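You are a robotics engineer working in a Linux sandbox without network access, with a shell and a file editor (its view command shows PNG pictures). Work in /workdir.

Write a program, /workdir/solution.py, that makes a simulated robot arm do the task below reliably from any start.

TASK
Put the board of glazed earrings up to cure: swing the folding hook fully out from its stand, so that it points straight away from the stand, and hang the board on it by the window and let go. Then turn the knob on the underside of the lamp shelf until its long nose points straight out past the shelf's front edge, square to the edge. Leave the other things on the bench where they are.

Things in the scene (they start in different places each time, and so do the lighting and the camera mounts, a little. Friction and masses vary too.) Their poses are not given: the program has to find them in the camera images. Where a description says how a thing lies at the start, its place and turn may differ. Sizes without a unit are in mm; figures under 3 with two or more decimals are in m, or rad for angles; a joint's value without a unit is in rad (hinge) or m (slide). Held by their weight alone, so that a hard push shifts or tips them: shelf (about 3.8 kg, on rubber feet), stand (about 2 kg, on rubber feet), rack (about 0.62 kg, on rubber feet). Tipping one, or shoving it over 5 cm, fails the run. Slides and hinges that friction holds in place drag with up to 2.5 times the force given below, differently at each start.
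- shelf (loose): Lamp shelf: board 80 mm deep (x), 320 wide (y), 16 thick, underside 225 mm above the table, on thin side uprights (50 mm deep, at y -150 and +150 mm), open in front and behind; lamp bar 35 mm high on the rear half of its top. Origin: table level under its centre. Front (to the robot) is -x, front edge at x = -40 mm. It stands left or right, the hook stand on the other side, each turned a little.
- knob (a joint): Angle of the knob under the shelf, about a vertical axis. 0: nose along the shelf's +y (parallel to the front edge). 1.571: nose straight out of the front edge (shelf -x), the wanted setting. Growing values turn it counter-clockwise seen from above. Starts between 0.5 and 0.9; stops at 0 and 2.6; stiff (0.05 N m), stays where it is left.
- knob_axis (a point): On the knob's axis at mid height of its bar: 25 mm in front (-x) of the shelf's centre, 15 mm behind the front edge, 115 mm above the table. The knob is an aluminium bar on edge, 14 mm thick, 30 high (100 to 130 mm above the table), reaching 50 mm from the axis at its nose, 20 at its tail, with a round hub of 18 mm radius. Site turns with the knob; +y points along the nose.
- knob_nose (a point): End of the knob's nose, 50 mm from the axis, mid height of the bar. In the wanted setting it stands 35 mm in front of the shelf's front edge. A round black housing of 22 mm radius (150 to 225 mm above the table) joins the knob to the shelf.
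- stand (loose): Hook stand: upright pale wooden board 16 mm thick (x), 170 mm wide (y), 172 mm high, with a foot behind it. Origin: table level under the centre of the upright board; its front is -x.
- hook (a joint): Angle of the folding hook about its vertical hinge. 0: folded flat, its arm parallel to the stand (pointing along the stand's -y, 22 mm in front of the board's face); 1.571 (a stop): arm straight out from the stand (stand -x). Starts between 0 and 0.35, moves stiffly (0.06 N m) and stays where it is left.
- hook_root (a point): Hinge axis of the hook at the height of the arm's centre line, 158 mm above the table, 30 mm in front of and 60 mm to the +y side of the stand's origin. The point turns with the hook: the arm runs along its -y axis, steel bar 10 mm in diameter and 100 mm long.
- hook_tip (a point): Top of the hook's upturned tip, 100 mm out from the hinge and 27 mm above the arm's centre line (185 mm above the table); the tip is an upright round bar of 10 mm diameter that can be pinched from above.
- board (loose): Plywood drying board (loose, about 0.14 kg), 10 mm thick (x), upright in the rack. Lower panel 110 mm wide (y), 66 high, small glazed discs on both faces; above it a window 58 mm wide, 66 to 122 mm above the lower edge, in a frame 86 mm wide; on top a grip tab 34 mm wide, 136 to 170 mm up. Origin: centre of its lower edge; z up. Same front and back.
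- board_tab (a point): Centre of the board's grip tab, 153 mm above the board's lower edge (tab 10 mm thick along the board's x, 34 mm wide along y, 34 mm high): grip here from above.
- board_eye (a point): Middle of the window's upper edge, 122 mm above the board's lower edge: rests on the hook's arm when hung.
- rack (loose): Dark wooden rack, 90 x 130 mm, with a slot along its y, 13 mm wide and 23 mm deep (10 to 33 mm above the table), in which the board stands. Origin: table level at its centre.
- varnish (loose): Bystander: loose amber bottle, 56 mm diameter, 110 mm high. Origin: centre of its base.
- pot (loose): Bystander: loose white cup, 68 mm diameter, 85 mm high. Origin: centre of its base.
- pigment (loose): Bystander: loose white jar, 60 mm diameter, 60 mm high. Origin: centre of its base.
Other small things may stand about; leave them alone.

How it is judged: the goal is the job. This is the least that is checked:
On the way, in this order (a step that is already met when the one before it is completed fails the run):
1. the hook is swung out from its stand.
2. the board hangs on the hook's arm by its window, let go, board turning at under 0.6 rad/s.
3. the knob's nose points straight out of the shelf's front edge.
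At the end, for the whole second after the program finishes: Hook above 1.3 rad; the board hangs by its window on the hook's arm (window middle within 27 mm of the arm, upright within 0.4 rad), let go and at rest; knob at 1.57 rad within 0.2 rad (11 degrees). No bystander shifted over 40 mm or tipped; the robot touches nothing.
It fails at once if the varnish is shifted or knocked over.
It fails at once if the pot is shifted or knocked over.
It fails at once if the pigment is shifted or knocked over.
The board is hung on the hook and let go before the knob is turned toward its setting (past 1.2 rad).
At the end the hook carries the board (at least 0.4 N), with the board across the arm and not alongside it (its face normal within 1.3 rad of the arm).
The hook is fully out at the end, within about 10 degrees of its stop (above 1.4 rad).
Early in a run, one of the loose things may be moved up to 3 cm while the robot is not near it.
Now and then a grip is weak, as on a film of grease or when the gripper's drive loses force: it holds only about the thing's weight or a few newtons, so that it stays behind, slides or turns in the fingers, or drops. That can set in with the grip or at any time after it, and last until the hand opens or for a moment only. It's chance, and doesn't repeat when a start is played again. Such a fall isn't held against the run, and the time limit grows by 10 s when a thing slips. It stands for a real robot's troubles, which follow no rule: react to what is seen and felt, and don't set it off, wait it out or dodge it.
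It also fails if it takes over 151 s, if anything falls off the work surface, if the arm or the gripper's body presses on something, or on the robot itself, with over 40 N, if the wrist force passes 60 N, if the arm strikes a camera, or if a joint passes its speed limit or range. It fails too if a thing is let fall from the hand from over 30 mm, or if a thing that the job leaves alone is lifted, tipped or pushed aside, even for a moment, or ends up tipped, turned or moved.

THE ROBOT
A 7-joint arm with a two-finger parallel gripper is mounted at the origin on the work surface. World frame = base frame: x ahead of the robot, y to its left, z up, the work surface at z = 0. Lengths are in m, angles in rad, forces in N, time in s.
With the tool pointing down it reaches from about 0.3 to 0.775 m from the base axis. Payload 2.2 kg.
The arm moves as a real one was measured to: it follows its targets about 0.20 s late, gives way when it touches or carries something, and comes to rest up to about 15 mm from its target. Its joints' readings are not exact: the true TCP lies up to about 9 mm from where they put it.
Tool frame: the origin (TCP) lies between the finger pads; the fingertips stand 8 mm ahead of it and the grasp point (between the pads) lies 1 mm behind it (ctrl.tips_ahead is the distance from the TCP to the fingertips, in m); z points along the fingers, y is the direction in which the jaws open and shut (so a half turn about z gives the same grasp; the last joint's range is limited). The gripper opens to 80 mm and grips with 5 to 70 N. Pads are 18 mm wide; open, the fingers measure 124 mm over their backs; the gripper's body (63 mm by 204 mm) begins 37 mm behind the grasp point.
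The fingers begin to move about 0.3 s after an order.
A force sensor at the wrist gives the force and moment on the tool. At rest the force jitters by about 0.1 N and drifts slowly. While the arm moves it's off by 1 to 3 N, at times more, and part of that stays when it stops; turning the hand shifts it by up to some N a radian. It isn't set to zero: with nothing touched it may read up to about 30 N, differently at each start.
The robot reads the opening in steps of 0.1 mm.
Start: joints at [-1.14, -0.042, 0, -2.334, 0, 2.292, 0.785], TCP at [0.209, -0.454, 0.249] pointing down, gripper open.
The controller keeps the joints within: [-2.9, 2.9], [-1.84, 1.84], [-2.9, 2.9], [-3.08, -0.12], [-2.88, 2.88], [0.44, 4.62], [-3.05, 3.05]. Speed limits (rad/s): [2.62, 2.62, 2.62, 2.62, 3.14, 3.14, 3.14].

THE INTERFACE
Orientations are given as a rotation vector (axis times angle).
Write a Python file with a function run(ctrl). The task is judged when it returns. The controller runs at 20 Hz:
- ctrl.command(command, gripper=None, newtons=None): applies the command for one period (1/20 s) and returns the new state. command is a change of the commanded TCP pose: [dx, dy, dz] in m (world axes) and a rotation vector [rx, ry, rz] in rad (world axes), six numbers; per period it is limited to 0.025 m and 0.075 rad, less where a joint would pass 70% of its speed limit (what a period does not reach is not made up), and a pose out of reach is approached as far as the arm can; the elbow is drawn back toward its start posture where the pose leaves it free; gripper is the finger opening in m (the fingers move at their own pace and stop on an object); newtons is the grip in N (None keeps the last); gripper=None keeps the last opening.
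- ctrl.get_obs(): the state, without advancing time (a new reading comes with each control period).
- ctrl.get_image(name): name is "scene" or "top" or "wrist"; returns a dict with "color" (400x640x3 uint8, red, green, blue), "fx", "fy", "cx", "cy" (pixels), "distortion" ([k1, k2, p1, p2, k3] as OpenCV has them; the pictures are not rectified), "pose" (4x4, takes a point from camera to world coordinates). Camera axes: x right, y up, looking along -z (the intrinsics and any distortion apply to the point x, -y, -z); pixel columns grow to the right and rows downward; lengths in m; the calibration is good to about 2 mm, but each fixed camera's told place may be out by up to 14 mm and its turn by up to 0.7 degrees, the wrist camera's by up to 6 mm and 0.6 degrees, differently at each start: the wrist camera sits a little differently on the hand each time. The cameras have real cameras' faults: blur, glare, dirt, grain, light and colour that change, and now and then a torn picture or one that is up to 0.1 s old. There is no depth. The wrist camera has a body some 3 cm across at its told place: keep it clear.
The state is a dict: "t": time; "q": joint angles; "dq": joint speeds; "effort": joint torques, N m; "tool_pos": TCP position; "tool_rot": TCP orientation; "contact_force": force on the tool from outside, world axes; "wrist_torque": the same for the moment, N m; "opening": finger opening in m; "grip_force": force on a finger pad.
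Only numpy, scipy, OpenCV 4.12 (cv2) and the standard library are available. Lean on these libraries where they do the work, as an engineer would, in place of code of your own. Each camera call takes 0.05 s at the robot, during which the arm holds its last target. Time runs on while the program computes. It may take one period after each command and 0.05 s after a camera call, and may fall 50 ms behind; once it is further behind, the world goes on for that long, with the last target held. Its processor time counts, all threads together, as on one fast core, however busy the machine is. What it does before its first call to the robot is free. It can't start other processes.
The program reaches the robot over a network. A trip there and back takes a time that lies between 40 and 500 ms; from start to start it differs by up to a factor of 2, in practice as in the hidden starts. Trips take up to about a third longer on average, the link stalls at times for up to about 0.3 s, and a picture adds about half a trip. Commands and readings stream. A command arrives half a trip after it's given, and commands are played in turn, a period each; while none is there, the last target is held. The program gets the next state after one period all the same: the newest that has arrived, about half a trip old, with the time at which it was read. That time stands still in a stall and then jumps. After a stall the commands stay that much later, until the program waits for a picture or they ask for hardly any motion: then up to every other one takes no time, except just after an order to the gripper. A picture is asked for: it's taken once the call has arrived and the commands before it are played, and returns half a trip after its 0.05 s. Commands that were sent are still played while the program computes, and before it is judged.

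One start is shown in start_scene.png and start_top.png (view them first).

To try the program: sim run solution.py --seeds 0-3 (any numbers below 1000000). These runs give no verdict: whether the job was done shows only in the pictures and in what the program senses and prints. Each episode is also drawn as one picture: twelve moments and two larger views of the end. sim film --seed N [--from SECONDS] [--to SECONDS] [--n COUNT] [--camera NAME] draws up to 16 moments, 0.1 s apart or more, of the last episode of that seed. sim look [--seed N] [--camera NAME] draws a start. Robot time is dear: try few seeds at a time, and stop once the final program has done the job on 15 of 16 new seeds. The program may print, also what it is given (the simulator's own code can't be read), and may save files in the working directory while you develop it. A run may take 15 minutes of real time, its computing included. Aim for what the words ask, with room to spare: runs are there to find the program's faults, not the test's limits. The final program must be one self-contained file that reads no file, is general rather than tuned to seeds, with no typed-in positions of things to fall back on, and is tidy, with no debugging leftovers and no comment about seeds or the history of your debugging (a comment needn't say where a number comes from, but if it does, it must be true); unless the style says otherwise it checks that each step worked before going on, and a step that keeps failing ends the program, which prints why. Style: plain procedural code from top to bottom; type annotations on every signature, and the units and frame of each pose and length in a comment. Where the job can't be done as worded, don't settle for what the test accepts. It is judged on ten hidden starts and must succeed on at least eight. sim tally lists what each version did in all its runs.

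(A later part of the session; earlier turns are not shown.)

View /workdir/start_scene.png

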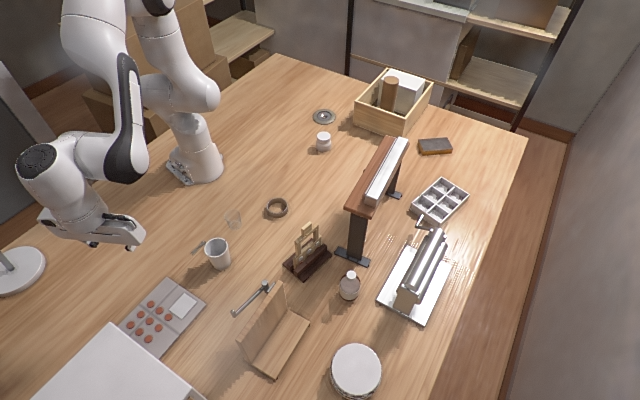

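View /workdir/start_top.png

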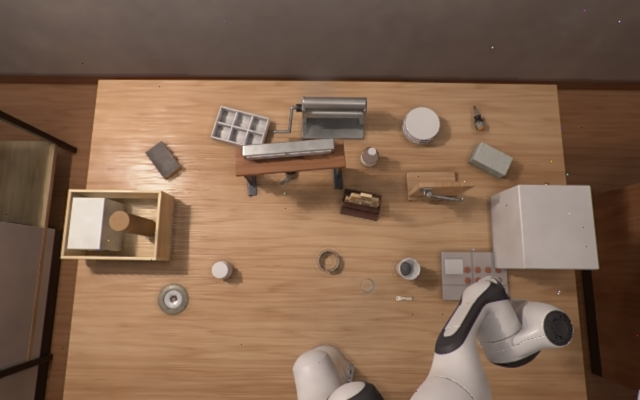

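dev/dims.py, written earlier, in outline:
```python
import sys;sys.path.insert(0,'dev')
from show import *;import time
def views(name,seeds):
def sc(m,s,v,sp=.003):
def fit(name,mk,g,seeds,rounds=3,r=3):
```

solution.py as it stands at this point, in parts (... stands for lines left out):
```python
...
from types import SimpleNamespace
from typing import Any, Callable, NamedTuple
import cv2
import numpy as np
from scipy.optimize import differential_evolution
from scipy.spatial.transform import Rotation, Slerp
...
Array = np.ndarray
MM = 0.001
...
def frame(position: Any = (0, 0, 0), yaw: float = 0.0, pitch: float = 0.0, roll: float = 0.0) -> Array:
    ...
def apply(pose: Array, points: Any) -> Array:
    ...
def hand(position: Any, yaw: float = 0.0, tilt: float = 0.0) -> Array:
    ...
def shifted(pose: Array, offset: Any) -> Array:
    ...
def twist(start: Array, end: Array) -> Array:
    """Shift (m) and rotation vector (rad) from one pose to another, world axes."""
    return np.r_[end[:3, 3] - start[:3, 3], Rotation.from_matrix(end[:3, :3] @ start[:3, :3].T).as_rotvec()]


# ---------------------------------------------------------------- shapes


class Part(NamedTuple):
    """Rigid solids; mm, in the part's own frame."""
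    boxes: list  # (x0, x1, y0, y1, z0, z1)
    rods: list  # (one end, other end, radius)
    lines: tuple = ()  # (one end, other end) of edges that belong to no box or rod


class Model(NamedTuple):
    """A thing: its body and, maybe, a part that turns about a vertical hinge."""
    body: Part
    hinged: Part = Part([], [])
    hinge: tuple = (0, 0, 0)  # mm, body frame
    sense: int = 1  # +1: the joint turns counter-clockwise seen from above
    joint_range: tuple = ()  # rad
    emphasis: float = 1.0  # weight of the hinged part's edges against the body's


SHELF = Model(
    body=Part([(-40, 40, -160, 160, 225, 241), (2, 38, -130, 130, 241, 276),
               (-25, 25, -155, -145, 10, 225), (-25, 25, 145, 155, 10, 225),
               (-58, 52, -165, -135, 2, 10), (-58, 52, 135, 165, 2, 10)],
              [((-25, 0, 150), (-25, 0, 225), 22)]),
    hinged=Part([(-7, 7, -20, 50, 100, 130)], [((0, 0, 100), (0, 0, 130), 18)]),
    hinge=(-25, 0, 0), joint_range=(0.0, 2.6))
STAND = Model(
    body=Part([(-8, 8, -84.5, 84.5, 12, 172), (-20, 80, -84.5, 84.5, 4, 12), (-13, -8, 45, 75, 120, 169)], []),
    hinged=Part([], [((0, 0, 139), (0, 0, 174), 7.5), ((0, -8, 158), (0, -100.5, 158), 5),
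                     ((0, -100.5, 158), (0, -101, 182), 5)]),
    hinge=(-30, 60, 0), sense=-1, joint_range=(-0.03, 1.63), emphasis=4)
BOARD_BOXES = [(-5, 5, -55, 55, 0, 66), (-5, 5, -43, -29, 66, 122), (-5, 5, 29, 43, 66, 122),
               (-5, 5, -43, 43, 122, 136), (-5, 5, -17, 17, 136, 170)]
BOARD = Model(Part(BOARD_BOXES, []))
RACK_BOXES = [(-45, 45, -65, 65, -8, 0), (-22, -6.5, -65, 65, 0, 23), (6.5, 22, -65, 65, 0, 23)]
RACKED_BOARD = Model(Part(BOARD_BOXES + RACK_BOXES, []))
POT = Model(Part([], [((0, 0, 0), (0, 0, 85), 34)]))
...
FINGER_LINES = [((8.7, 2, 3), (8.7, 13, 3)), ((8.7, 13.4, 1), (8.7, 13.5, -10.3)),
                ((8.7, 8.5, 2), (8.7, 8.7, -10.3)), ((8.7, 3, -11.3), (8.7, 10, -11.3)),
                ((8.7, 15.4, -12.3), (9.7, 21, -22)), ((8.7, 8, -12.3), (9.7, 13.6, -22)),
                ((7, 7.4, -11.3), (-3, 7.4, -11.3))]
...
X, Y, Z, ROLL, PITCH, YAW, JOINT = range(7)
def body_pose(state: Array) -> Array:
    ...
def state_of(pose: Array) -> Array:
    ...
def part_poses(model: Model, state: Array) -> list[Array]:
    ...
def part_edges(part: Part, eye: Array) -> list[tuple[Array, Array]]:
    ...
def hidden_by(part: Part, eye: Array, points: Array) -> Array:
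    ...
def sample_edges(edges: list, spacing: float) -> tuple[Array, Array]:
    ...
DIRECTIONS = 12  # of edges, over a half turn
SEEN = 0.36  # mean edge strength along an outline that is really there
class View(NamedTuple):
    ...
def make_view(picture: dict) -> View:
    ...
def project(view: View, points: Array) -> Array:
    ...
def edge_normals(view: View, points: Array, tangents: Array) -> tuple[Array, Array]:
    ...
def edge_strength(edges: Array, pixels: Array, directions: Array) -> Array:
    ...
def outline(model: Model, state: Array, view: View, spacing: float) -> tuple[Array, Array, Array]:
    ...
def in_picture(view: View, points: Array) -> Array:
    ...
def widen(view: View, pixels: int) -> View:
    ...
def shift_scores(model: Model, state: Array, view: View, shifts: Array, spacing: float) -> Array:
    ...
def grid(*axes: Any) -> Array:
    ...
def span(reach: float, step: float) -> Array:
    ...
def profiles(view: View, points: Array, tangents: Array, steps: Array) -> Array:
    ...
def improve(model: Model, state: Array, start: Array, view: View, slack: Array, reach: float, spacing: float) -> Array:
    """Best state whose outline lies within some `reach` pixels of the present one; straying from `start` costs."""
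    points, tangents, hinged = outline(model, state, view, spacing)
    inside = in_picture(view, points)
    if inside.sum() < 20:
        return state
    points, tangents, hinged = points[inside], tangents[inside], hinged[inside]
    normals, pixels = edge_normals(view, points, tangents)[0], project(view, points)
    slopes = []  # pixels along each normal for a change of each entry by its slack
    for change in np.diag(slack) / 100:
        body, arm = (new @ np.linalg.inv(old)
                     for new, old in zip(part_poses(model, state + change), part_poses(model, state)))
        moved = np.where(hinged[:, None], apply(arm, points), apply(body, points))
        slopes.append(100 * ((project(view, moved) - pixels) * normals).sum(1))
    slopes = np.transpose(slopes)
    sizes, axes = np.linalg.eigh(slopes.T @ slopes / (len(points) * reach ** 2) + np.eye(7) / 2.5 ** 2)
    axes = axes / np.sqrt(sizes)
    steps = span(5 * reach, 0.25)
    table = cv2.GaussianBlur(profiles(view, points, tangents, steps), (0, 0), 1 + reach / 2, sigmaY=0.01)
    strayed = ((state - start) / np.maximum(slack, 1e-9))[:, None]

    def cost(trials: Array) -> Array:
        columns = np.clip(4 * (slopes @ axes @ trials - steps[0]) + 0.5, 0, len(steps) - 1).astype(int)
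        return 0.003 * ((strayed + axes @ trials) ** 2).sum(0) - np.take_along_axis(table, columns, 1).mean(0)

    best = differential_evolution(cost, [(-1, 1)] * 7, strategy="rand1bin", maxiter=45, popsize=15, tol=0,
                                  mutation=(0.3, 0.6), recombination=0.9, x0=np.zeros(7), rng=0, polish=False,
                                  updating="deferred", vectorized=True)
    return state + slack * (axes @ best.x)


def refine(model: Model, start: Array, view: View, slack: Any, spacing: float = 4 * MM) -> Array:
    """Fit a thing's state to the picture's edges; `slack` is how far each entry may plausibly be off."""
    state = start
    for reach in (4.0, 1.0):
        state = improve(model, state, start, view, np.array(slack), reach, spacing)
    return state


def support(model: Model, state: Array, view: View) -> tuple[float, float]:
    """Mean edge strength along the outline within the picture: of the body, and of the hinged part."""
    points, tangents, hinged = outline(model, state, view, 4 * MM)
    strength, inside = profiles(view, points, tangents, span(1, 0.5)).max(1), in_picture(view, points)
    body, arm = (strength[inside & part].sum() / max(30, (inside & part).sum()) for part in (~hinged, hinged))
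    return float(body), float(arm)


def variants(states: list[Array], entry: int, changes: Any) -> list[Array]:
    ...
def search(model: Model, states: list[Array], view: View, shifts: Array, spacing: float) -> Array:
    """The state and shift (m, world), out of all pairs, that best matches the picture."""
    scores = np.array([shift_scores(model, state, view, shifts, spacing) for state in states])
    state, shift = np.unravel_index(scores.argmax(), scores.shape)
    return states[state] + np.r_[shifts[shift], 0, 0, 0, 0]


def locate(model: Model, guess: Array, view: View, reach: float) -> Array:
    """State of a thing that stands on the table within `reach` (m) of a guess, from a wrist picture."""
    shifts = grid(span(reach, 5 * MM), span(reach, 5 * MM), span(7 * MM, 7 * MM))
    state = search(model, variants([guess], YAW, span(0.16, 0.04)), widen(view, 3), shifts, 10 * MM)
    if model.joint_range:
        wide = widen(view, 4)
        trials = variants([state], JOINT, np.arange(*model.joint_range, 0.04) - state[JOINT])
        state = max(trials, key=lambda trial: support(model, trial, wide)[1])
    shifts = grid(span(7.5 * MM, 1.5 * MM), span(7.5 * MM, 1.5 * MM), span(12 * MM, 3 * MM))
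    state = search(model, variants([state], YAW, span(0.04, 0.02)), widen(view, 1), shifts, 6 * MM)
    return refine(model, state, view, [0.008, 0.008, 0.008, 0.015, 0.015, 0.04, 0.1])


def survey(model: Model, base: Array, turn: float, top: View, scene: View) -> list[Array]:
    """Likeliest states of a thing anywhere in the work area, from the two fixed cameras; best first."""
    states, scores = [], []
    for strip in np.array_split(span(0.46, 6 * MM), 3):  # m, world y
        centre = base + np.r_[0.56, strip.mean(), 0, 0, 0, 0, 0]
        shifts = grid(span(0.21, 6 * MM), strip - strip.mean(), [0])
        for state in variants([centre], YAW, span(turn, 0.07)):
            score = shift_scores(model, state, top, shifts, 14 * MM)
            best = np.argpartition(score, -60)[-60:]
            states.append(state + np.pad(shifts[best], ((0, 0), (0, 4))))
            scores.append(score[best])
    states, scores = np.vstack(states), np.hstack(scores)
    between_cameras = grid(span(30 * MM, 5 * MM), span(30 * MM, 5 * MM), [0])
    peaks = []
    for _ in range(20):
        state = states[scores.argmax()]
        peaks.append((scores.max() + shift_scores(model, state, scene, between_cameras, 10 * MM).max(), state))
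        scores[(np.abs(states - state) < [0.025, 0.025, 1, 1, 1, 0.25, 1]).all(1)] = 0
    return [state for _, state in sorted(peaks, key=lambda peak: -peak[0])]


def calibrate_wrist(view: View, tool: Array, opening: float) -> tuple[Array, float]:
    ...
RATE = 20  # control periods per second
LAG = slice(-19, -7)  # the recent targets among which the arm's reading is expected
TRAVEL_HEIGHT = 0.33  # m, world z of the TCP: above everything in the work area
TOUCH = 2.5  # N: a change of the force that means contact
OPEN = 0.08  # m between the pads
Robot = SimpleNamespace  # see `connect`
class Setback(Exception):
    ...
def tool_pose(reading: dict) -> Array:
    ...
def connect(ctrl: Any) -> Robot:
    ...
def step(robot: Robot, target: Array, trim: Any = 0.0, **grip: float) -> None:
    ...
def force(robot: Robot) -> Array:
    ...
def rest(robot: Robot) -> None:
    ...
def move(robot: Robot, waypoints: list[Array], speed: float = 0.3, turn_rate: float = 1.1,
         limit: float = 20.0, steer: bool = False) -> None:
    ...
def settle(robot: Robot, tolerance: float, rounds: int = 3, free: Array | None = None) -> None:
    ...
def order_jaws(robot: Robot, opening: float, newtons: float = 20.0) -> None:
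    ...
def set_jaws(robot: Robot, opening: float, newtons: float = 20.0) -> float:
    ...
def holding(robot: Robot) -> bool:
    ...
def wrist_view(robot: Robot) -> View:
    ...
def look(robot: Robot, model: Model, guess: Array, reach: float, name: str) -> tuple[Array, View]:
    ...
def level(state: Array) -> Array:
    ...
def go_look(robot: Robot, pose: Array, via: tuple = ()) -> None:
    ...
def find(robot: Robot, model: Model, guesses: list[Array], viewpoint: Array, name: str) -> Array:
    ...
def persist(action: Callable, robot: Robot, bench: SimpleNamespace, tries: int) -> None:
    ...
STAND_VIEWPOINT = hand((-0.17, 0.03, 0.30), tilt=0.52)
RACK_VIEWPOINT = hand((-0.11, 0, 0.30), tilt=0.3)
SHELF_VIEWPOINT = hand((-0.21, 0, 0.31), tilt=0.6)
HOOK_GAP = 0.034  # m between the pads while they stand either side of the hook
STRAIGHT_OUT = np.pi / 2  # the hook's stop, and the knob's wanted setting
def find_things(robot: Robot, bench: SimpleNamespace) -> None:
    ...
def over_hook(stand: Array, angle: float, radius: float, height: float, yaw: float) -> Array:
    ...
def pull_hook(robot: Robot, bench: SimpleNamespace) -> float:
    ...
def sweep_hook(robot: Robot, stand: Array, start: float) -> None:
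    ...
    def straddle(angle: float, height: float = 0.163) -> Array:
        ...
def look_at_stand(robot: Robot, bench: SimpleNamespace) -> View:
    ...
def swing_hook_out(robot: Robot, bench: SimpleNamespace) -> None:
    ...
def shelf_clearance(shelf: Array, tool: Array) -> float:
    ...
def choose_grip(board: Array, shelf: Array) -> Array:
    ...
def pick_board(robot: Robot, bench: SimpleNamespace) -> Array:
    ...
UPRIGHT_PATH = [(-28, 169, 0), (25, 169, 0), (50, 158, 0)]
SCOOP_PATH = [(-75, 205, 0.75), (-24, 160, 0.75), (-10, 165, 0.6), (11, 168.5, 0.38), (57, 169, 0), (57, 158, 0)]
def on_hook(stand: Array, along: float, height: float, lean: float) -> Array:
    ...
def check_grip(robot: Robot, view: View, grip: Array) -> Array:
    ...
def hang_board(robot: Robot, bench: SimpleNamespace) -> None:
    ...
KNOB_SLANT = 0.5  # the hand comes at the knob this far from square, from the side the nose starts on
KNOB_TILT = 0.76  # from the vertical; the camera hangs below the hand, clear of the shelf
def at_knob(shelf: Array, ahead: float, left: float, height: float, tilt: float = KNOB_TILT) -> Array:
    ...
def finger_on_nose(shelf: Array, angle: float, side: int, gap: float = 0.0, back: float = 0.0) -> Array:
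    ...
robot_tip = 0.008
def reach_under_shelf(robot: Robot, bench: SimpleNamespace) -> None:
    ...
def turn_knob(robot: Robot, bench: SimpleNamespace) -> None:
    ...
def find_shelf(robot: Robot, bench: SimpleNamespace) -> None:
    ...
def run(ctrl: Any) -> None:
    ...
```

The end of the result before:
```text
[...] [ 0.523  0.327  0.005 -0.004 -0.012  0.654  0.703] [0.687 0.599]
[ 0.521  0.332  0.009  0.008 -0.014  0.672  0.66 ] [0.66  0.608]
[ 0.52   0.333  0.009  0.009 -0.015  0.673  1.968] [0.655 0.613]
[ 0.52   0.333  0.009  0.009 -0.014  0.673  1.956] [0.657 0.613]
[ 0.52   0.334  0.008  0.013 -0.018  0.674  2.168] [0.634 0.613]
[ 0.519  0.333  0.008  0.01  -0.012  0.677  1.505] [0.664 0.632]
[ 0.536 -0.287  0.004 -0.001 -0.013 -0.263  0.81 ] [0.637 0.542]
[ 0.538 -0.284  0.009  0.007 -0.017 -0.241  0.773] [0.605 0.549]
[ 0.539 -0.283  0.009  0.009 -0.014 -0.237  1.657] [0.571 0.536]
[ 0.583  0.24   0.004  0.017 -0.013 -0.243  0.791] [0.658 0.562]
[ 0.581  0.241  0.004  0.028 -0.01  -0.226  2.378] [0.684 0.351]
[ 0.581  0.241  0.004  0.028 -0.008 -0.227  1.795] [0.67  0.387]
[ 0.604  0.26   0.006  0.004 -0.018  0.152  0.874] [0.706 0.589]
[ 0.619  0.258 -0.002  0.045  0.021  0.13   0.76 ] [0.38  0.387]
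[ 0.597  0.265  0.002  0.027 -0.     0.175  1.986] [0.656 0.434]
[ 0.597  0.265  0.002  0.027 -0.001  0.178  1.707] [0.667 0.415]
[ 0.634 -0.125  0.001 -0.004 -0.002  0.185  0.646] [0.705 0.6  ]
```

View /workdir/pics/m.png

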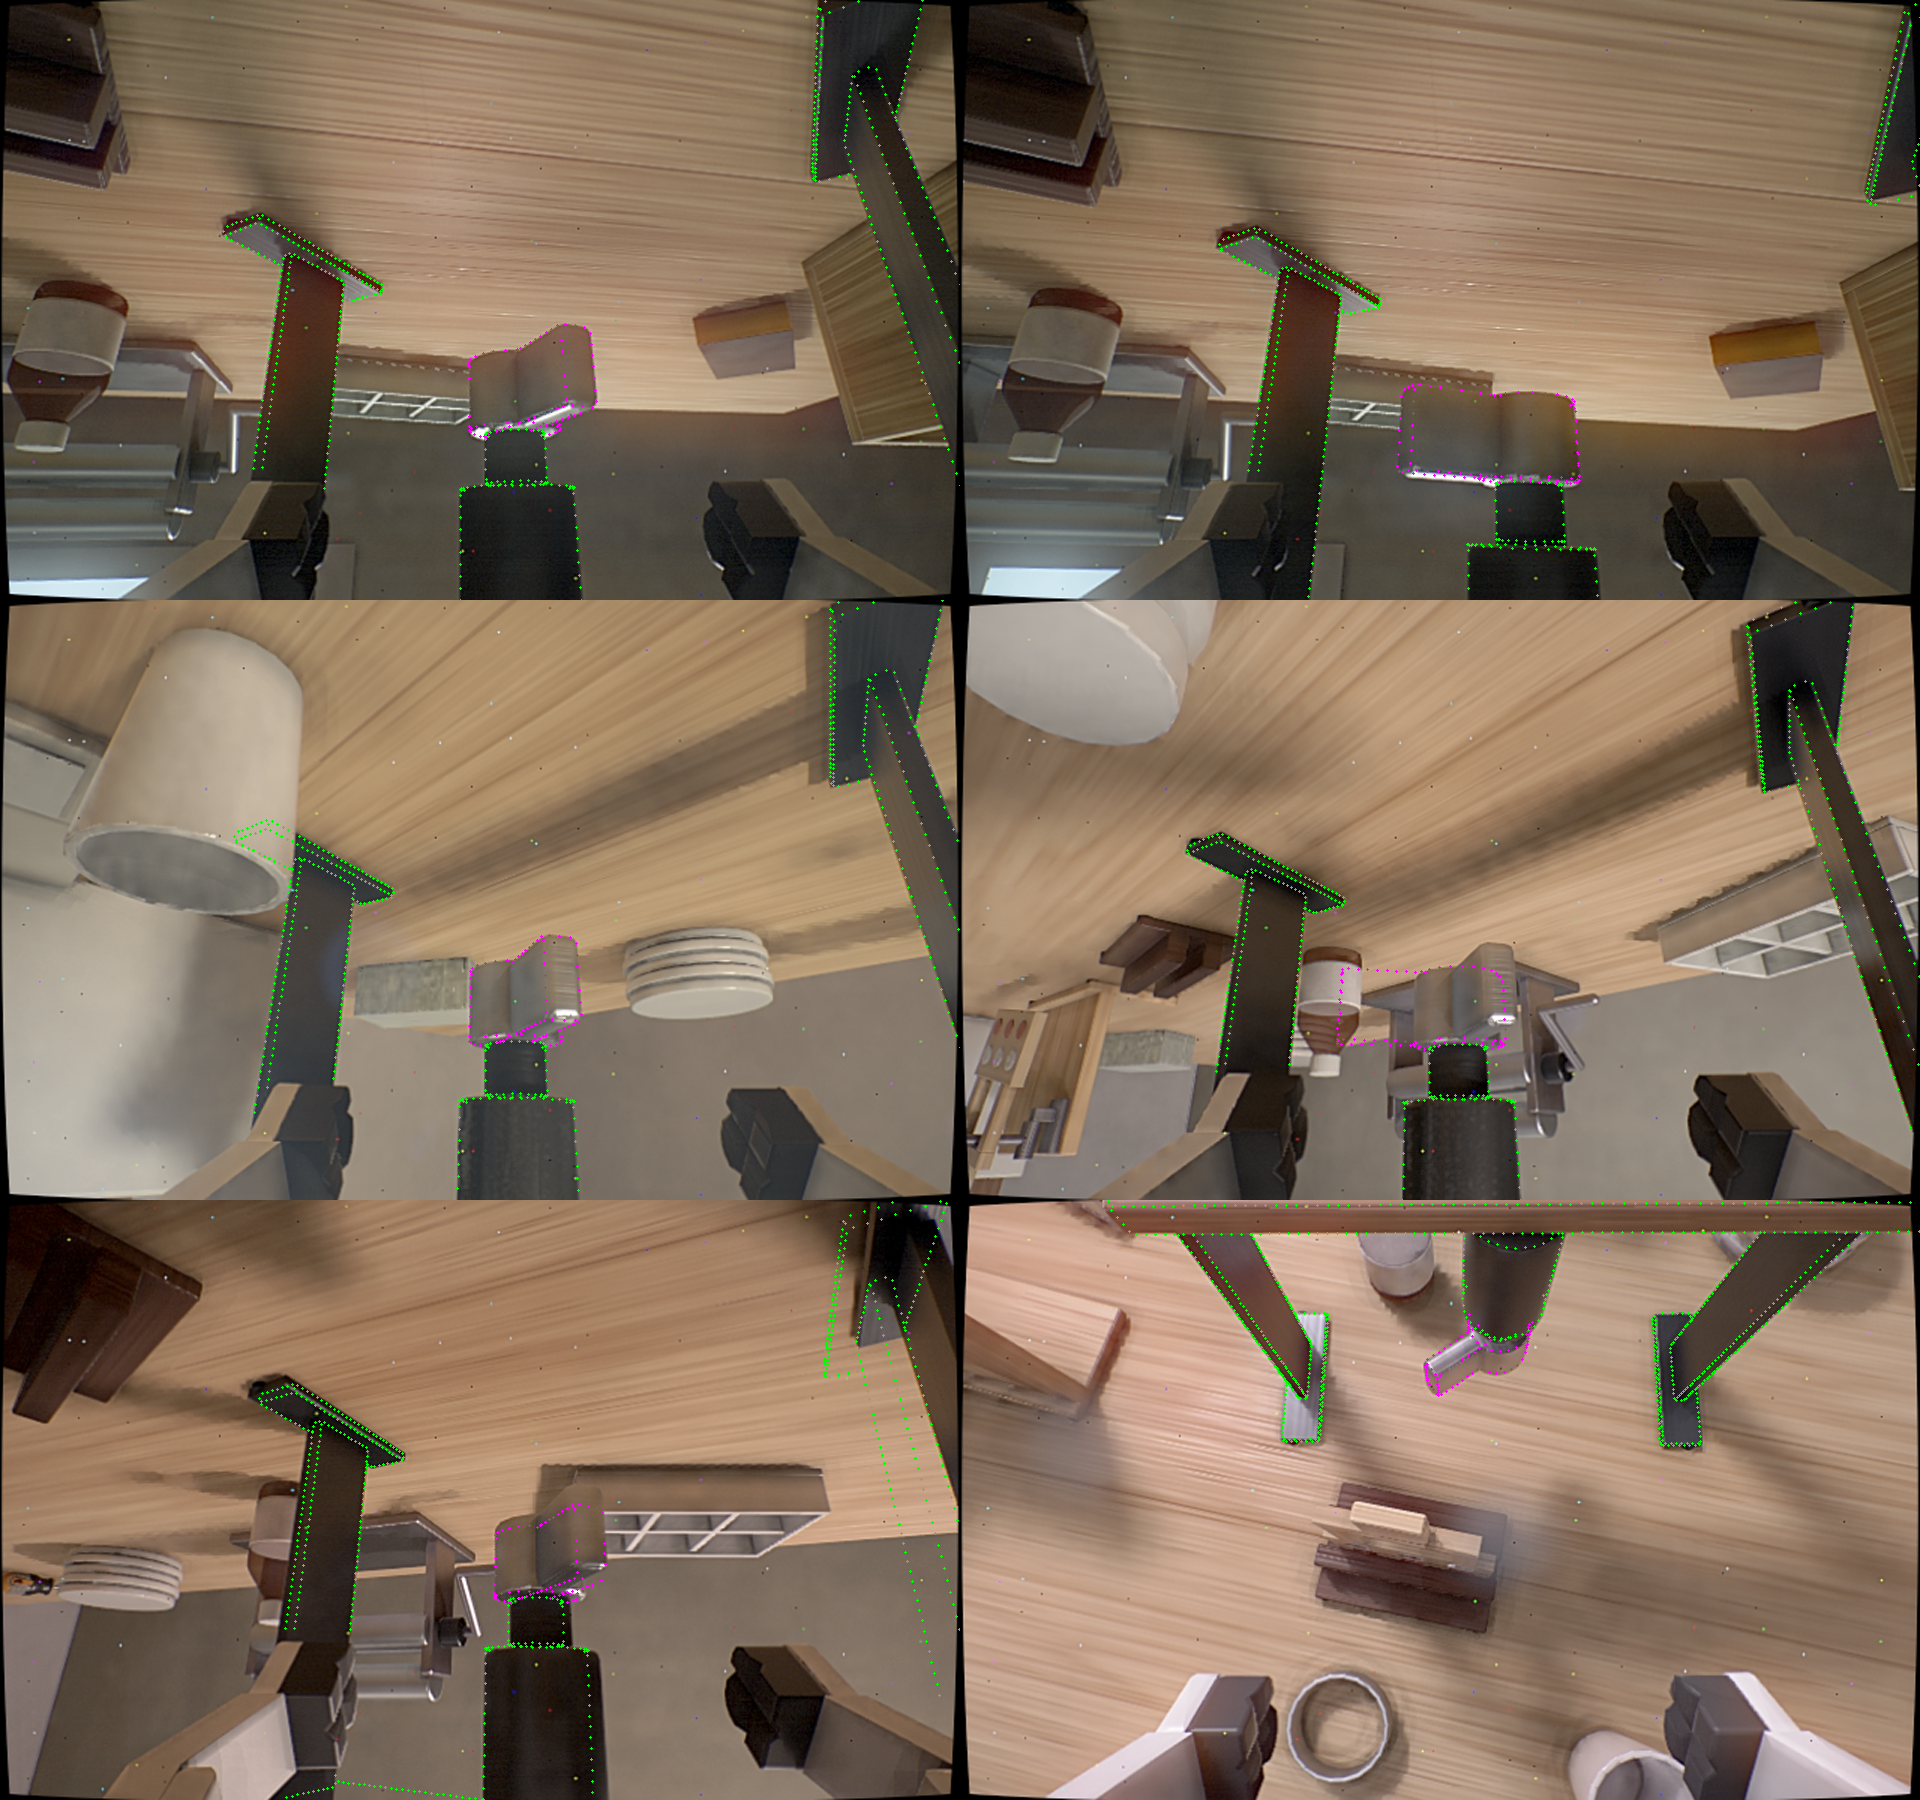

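```bash
cd /workdir; python3 - <<'E'
s=open('solution.py').read()
def rep(a,b,new):
    global s
    i=s.index(a);j=s.index(b,i);s=s[:i]+new+s[j:]
rep('SHELF = Model(','    hinge=(-25','''SHELF = Model(
    body=Part([(-40, 40, -160, 160, 225, 241), (2, 38, -130, 130, 241, 276),
               (-24.5, 24.5, -153.5, -146.5, 9, 225), (-24.5, 24.5, 146.5, 153.5, 9, 225),
               (-57, 54, -164.5, -135.5, 3, 9), (-57, 54, 135.5, 164.5, 3, 9)],
              [((-25, 0, 151), (-25, 0, 225), 22), ((-25, 0, 131), (-25, 0, 151), 12)]),
    hinged=Part([(-6, 6, -19, 49.5, 100, 130)], [((0, 0, 100), (0, 0, 130), 18)]),
''')
s=s.replace("joint_range=(0.0, 2.6))","joint_range=(0.3, 2.3), emphasis=1.5)")
rep('    steps = span(5 * reach','    strayed =','''    pitch = reach / 8  # pixels between the table's columns
    steps = span(5 * reach, pitch)
    table = profiles(view, points, tangents, steps)
    table = cv2.GaussianBlur(cv2.dilate(table, np.ones((1, 3), np.uint8)), (9, 1), 1.8)
''')
s=s.replace("np.clip(4 * (slopes @ axes @ trials - steps[0]) + 0.5,","np.clip((slopes @ axes @ trials - steps[0]) / pitch + 0.5,")
rep('def refine','def support','''def refine(model: Model, start: Array, view: View, slack: Any, spacing: float = 4 * MM,
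           reaches: tuple = (3.5, 1.2)) -> Array:
    """Fit a thing's state to the picture's edges; `slack` is how far each entry may plausibly be off."""
    state = start
    for reach in reaches:
        state = improve(model, state, start, view, np.array(slack), reach, spacing)
    return state


''')
rep('def locate','def survey','''def read_joint(model: Model, state: Array, view: View) -> Array:
    """The state with the joint at the angle that best matches the picture."""
    if not model.joint_range:
        return state
    trials = variants([state], JOINT, np.arange(*model.joint_range, 0.04) - state[JOINT])
    return max(trials, key=lambda trial: support(model, trial, view)[1])


def locate(model: Model, guess: Array, view: View, reach: float) -> Array:
    """State of a thing that stands on the table within `reach` (m) of a guess, from a wrist picture."""
    slack = [0.01, 0.01, 0.008, 0.018, 0.018, 0.04, 0.1]
    wide, narrow = widen(view, 3), widen(view, 1)
    shifts = grid(span(reach, 5 * MM), span(reach, 5 * MM), span(7 * MM, 7 * MM))
    state = search(model, variants([guess], YAW, span(0.04 + 2 * reach, 0.04)), wide, shifts, 10 * MM)
    state = read_joint(model, state, wide)
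    fits = [refine(model, state, view, slack, 6 * MM, reaches) for reaches in ((14, 5, 2), (7, 2.5))]
    state = max(fits, key=lambda fit: sum(support(model, fit, view)))
    return refine(model, read_joint(model, state, narrow), view, slack)


''')
open('solution.py','w').write(s)
E
cat > dev/t8.py <<'E'
import sys;sys.path.insert(0,'dev')
from dims import *
rng=np.random.default_rng(0)
for name in sys.argv[1].split(','):
  m=getattr(S,name)
  for sd in map(int,sys.argv[2].split(',')):
    W=views(name,[sd]);s0=W[-1 if name=='STAND' else 0][1].copy();s0[3:5]=0
    for i,w in enumerate(W):
        R=[];t=time.process_time()
        for k in range(3):
            g=s0+rng.uniform(-1,1,7)*[.012,.012,.004,0,0,.04,0];g[6]=(0.7 if name=='SHELF' else w[1][6]);R.append(locate(m,g,w[0],.03))
        H=np.array([apply(body_pose(r),(-.03,0,.14)) for r in R])
        print(name,sd,i,R[0],np.array([support(m,r,w[0]) for r in R]).T.ravel().round(2),'spread',(np.ptp(H,axis=0)*1e3).round(1),np.ptp([r[6] for r in R]).round(2),round((time.process_time()-t)/3,2))
E
python3 dev/t8.py SHELF 1,2,3,5,15 & python3 dev/t8.py STAND 1,2,3,5,15 > data/o.txt; wait; cat data/o.txt
```

```text
SHELF 1 0 [ 0.522  0.326  0.003 -0.004 -0.003  0.654  0.686] [0.68 0.68 0.68 0.58 0.58 0.58] spread [0.  0.1 0.1] 0.01 1.75
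SHELF 1 1 [ 0.52   0.332  0.009  0.009 -0.01   0.673  0.649] [0.65 0.65 0.65 0.59 0.59 0.59] spread [0.1 0.  0.1] 0.0 1.47
SHELF 1 2 [ 0.521  0.333  0.008  0.011 -0.014  0.673  1.984] [0.64 0.64 0.64 0.59 0.59 0.59] spread [0.1 0.1 0.1] 0.01 1.46
SHELF 1 3 [ 0.521  0.333  0.009  0.012 -0.015  0.672  1.979] [0.63 0.63 0.63 0.6  0.59 0.6 ] spread [0.1 0.  0. ] 0.0 1.5
SHELF 1 4 [ 0.521  0.334  0.009  0.012 -0.018  0.673  1.978] [0.63 0.64 0.64 0.59 0.59 0.59] spread [0.1 0.  0. ] 0.01 1.48
SHELF 1 5 [ 0.521  0.333  0.009  0.012 -0.014  0.672  1.977] [0.64 0.64 0.64 0.59 0.6  0.6 ] spread [0.2 0.1 0.1] 0.0 1.5
SHELF 1 6 [ 0.52   0.334  0.007  0.014 -0.011  0.676  2.056] [0.62 0.61 0.62 0.61 0.61 0.61] spread [0.2 0.  0.1] 0.01 1.43
SHELF 1 7 [ 0.522  0.335  0.008  0.018 -0.016  0.665  2.213] [0.63 0.63 0.63 0.63 0.63 0.63] spread [0.1 0.1 0. ] 0.0 1.44
SHELF 1 8 [0.518 0.332 0.008 0.011 0.    0.676 1.501] [0.66 0.66 0.66 0.61 0.61 0.61] spread [0.2 0.1 0. ] 0.0 1.48
SHELF 2 0 [ 0.535 -0.287  0.002 -0.001 -0.004 -0.263  0.801] [0.63 0.63 0.63 0.55 0.55 0.55] spread [0.2 0.  0.3] 0.0 1.78
SHELF 2 1 [ 0.537 -0.284  0.009  0.009 -0.006 -0.237  0.759] [0.6  0.6  0.6  0.51 0.5  0.51] spread [0.2 0.  0.1] 0.01 1.49
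SHELF 2 2 [ 0.537 -0.282  0.009  0.01  -0.002 -0.235  1.654] [0.56 0.56 0.56 0.54 0.54 0.54] spread [0.1 0.  0.1] 0.0 1.47
SHELF 3 0 [ 0.582  0.24   0.002  0.018 -0.005 -0.243  0.786] [0.65 0.65 0.65 0.57 0.57 0.57] spread [0.1 0.1 0.2] 0.0 1.71
SHELF 3 1 [ 0.58   0.241  0.004  0.03   0.001 -0.222  0.717] [0.68 0.67 0.68 0.49 0.5  0.5 ] spread [0.  0.1 0. ] 0.0 1.47
SHELF 3 2 [ 0.58   0.241  0.004  0.03   0.003 -0.224  1.558] [0.65 0.65 0.65 0.48 0.48 0.48] spread [0.1 0.1 0.1] 0.0 1.43
SHELF 5 0 [ 0.604  0.26   0.004  0.004 -0.01   0.154  0.869] [0.7  0.7  0.7  0.58 0.57 0.57] spread [0.1 0.1 0.1] 0.01 1.65
SHELF 5 1 [0.597 0.265 0.002 0.028 0.009 0.176 0.821] [0.65 0.64 0.65 0.49 0.48 0.49] spread [0.2 0.1 0.1] 0.0 1.43
SHELF 5 2 [0.597 0.265 0.002 0.028 0.008 0.178 1.739] [0.64 0.64 0.64 0.53 0.53 0.52] spread [0.1 0.  0.1] 0.0 1.42
SHELF 5 3 [0.596 0.265 0.002 0.028 0.01  0.181 1.471] [0.66 0.65 0.66 0.51 0.51 0.51] spread [0.1 0.1 0.1] 0.01 1.43
SHELF 15 0 [ 0.633 -0.125 -0.001 -0.004  0.006  0.185  0.626] [0.7  0.7  0.7  0.6  0.61 0.61] spread [0.3 0.1 0.6] 0.0 1.65
STAND 1 0 [ 0.543 -0.209  0.005 -0.018 -0.001 -0.045  0.087] [0.62 0.62 0.62 0.74 0.74 0.74] spread [0.3 0.1 0.5] 0.0 0.82
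STAND 1 1 [ 0.544 -0.208  0.004 -0.027 -0.01  -0.048  0.063] [0.57 0.57 0.57 0.68 0.68 0.68] spread [0.  0.1 0.1] 0.0 0.8
STAND 1 2 [ 0.546 -0.207  0.004 -0.013 -0.014 -0.049  1.566] [0.61 0.61 0.61 0.73 0.73 0.73] spread [0.  0.  0.1] 0.0 1.0
STAND 1 3 [ 0.549 -0.216  0.005 -0.023 -0.017 -0.048  1.569] [0.6  0.6  0.6  0.71 0.71 0.71] spread [0.  0.1 0.1] 0.0 1.02
STAND 1 4 [ 0.543 -0.208  0.003 -0.012 -0.007 -0.049  1.571] [0.59 0.58 0.58 0.64 0.64 0.64] spread [0.1 0.  0.2] 0.0 1.01
STAND 2 0 [ 0.577  0.197  0.004  0.002 -0.018 -0.187  0.139] [0.61 0.6  0.61 0.7  0.7  0.7 ] spread [0.2 0.1 0.3] 0.0 1.04
STAND 2 1 [ 0.575  0.202  0.004  0.009 -0.017 -0.2    1.567] [0.59 0.59 0.59 0.72 0.71 0.72] spread [0.2 0.  0.5] 0.0 1.06
STAND 2 2 [ 0.581  0.191  0.006  0.006 -0.024 -0.208  1.572] [0.58 0.57 0.57 0.62 0.64 0.64] spread [ 5.9  4.7 10.9] 0.01 1.07
STAND 2 3 [ 0.575  0.202  0.003  0.01  -0.018 -0.202  1.566] [0.54 0.54 0.54 0.6  0.61 0.61] spread [0.1 0.1 0.3] 0.0 1.0
STAND 3 0 [ 0.534 -0.366  0.003 -0.01   0.002 -0.155  0.24 ] [0.6  0.6  0.6  0.72 0.72 0.72] spread [0.1 0.  0.2] 0.0 1.04
STAND 3 1 [ 0.536 -0.366  0.005 -0.025 -0.004 -0.15   0.237] [0.61 0.61 0.61 0.72 0.72 0.72] spread [0.1 0.  0. ] 0.0 0.8
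STAND 3 2 [ 0.535 -0.365  0.003 -0.011 -0.004 -0.152  1.566] [0.6  0.6  0.6  0.73 0.73 0.73] spread [0.1 0.1 0.4] 0.0 0.98
STAND 3 3 [ 0.537 -0.375  0.005 -0.023 -0.005 -0.154  1.568] [0.62 0.62 0.62 0.72 0.72 0.72] spread [0.  0.  0.1] 0.0 1.02
STAND 3 4 [ 0.535 -0.366  0.002 -0.013 -0.005 -0.155  1.564] [0.58 0.58 0.58 0.63 0.63 0.63] spread [0.1 0.  0.1] 0.0 1.0
STAND 5 0 [ 0.535 -0.327  0.002 -0.017 -0.004 -0.061  0.053] [0.62 0.63 0.62 0.71 0.71 0.71] spread [0.1 0.  0.2] 0.0 0.99
STAND 5 1 [ 0.511 -0.314  0.004 -0.03  -0.002 -0.041  0.06 ] [0.55 0.55 0.55 0.68 0.68 0.68] spread [0.1 0.  0.2] 0.0 0.82
STAND 5 2 [ 0.51  -0.315  0.003 -0.013 -0.007 -0.053  1.57 ] [0.64 0.64 0.64 0.7  0.7  0.7 ] spread [0.  0.1 0.2] 0.0 1.02
STAND 5 3 [ 0.513 -0.321  0.005 -0.019 -0.007 -0.05   1.573] [0.61 0.61 0.61 0.68 0.68 0.68] spread [0.1 0.  0.1] 0.0 1.02
STAND 5 4 [ 0.509 -0.315  0.002 -0.016 -0.005 -0.053  1.569] [0.64 0.64 0.64 0.66 0.66 0.66] spread [0.1 0.1 0.3] 0.0 0.99
STAND 15 0 [ 0.554  0.288  0.005  0.014 -0.017 -0.073  0.183] [0.61 0.61 0.61 0.7  0.7  0.7 ] spread [0.2 0.1 0.1] 0.0 0.79
STAND 15 1 [ 0.554  0.283  0.005  0.    -0.009 -0.074  0.182] [0.62 0.63 0.62 0.7  0.7  0.7 ] spread [0.1 0.  0.2] 0.0 0.81
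STAND 15 2 [ 0.552  0.292  0.003  0.022 -0.011 -0.067  1.572] [0.62 0.63 0.63 0.7  0.7  0.7 ] spread [0.  0.1 0.3] 0.0 0.97
STAND 15 3 [ 0.561  0.275  0.006 -0.007 -0.026 -0.083  1.568] [0.61 0.61 0.61 0.7  0.7  0.7 ] spread [0.2 0.1 0.3] 0.0 1.06
```

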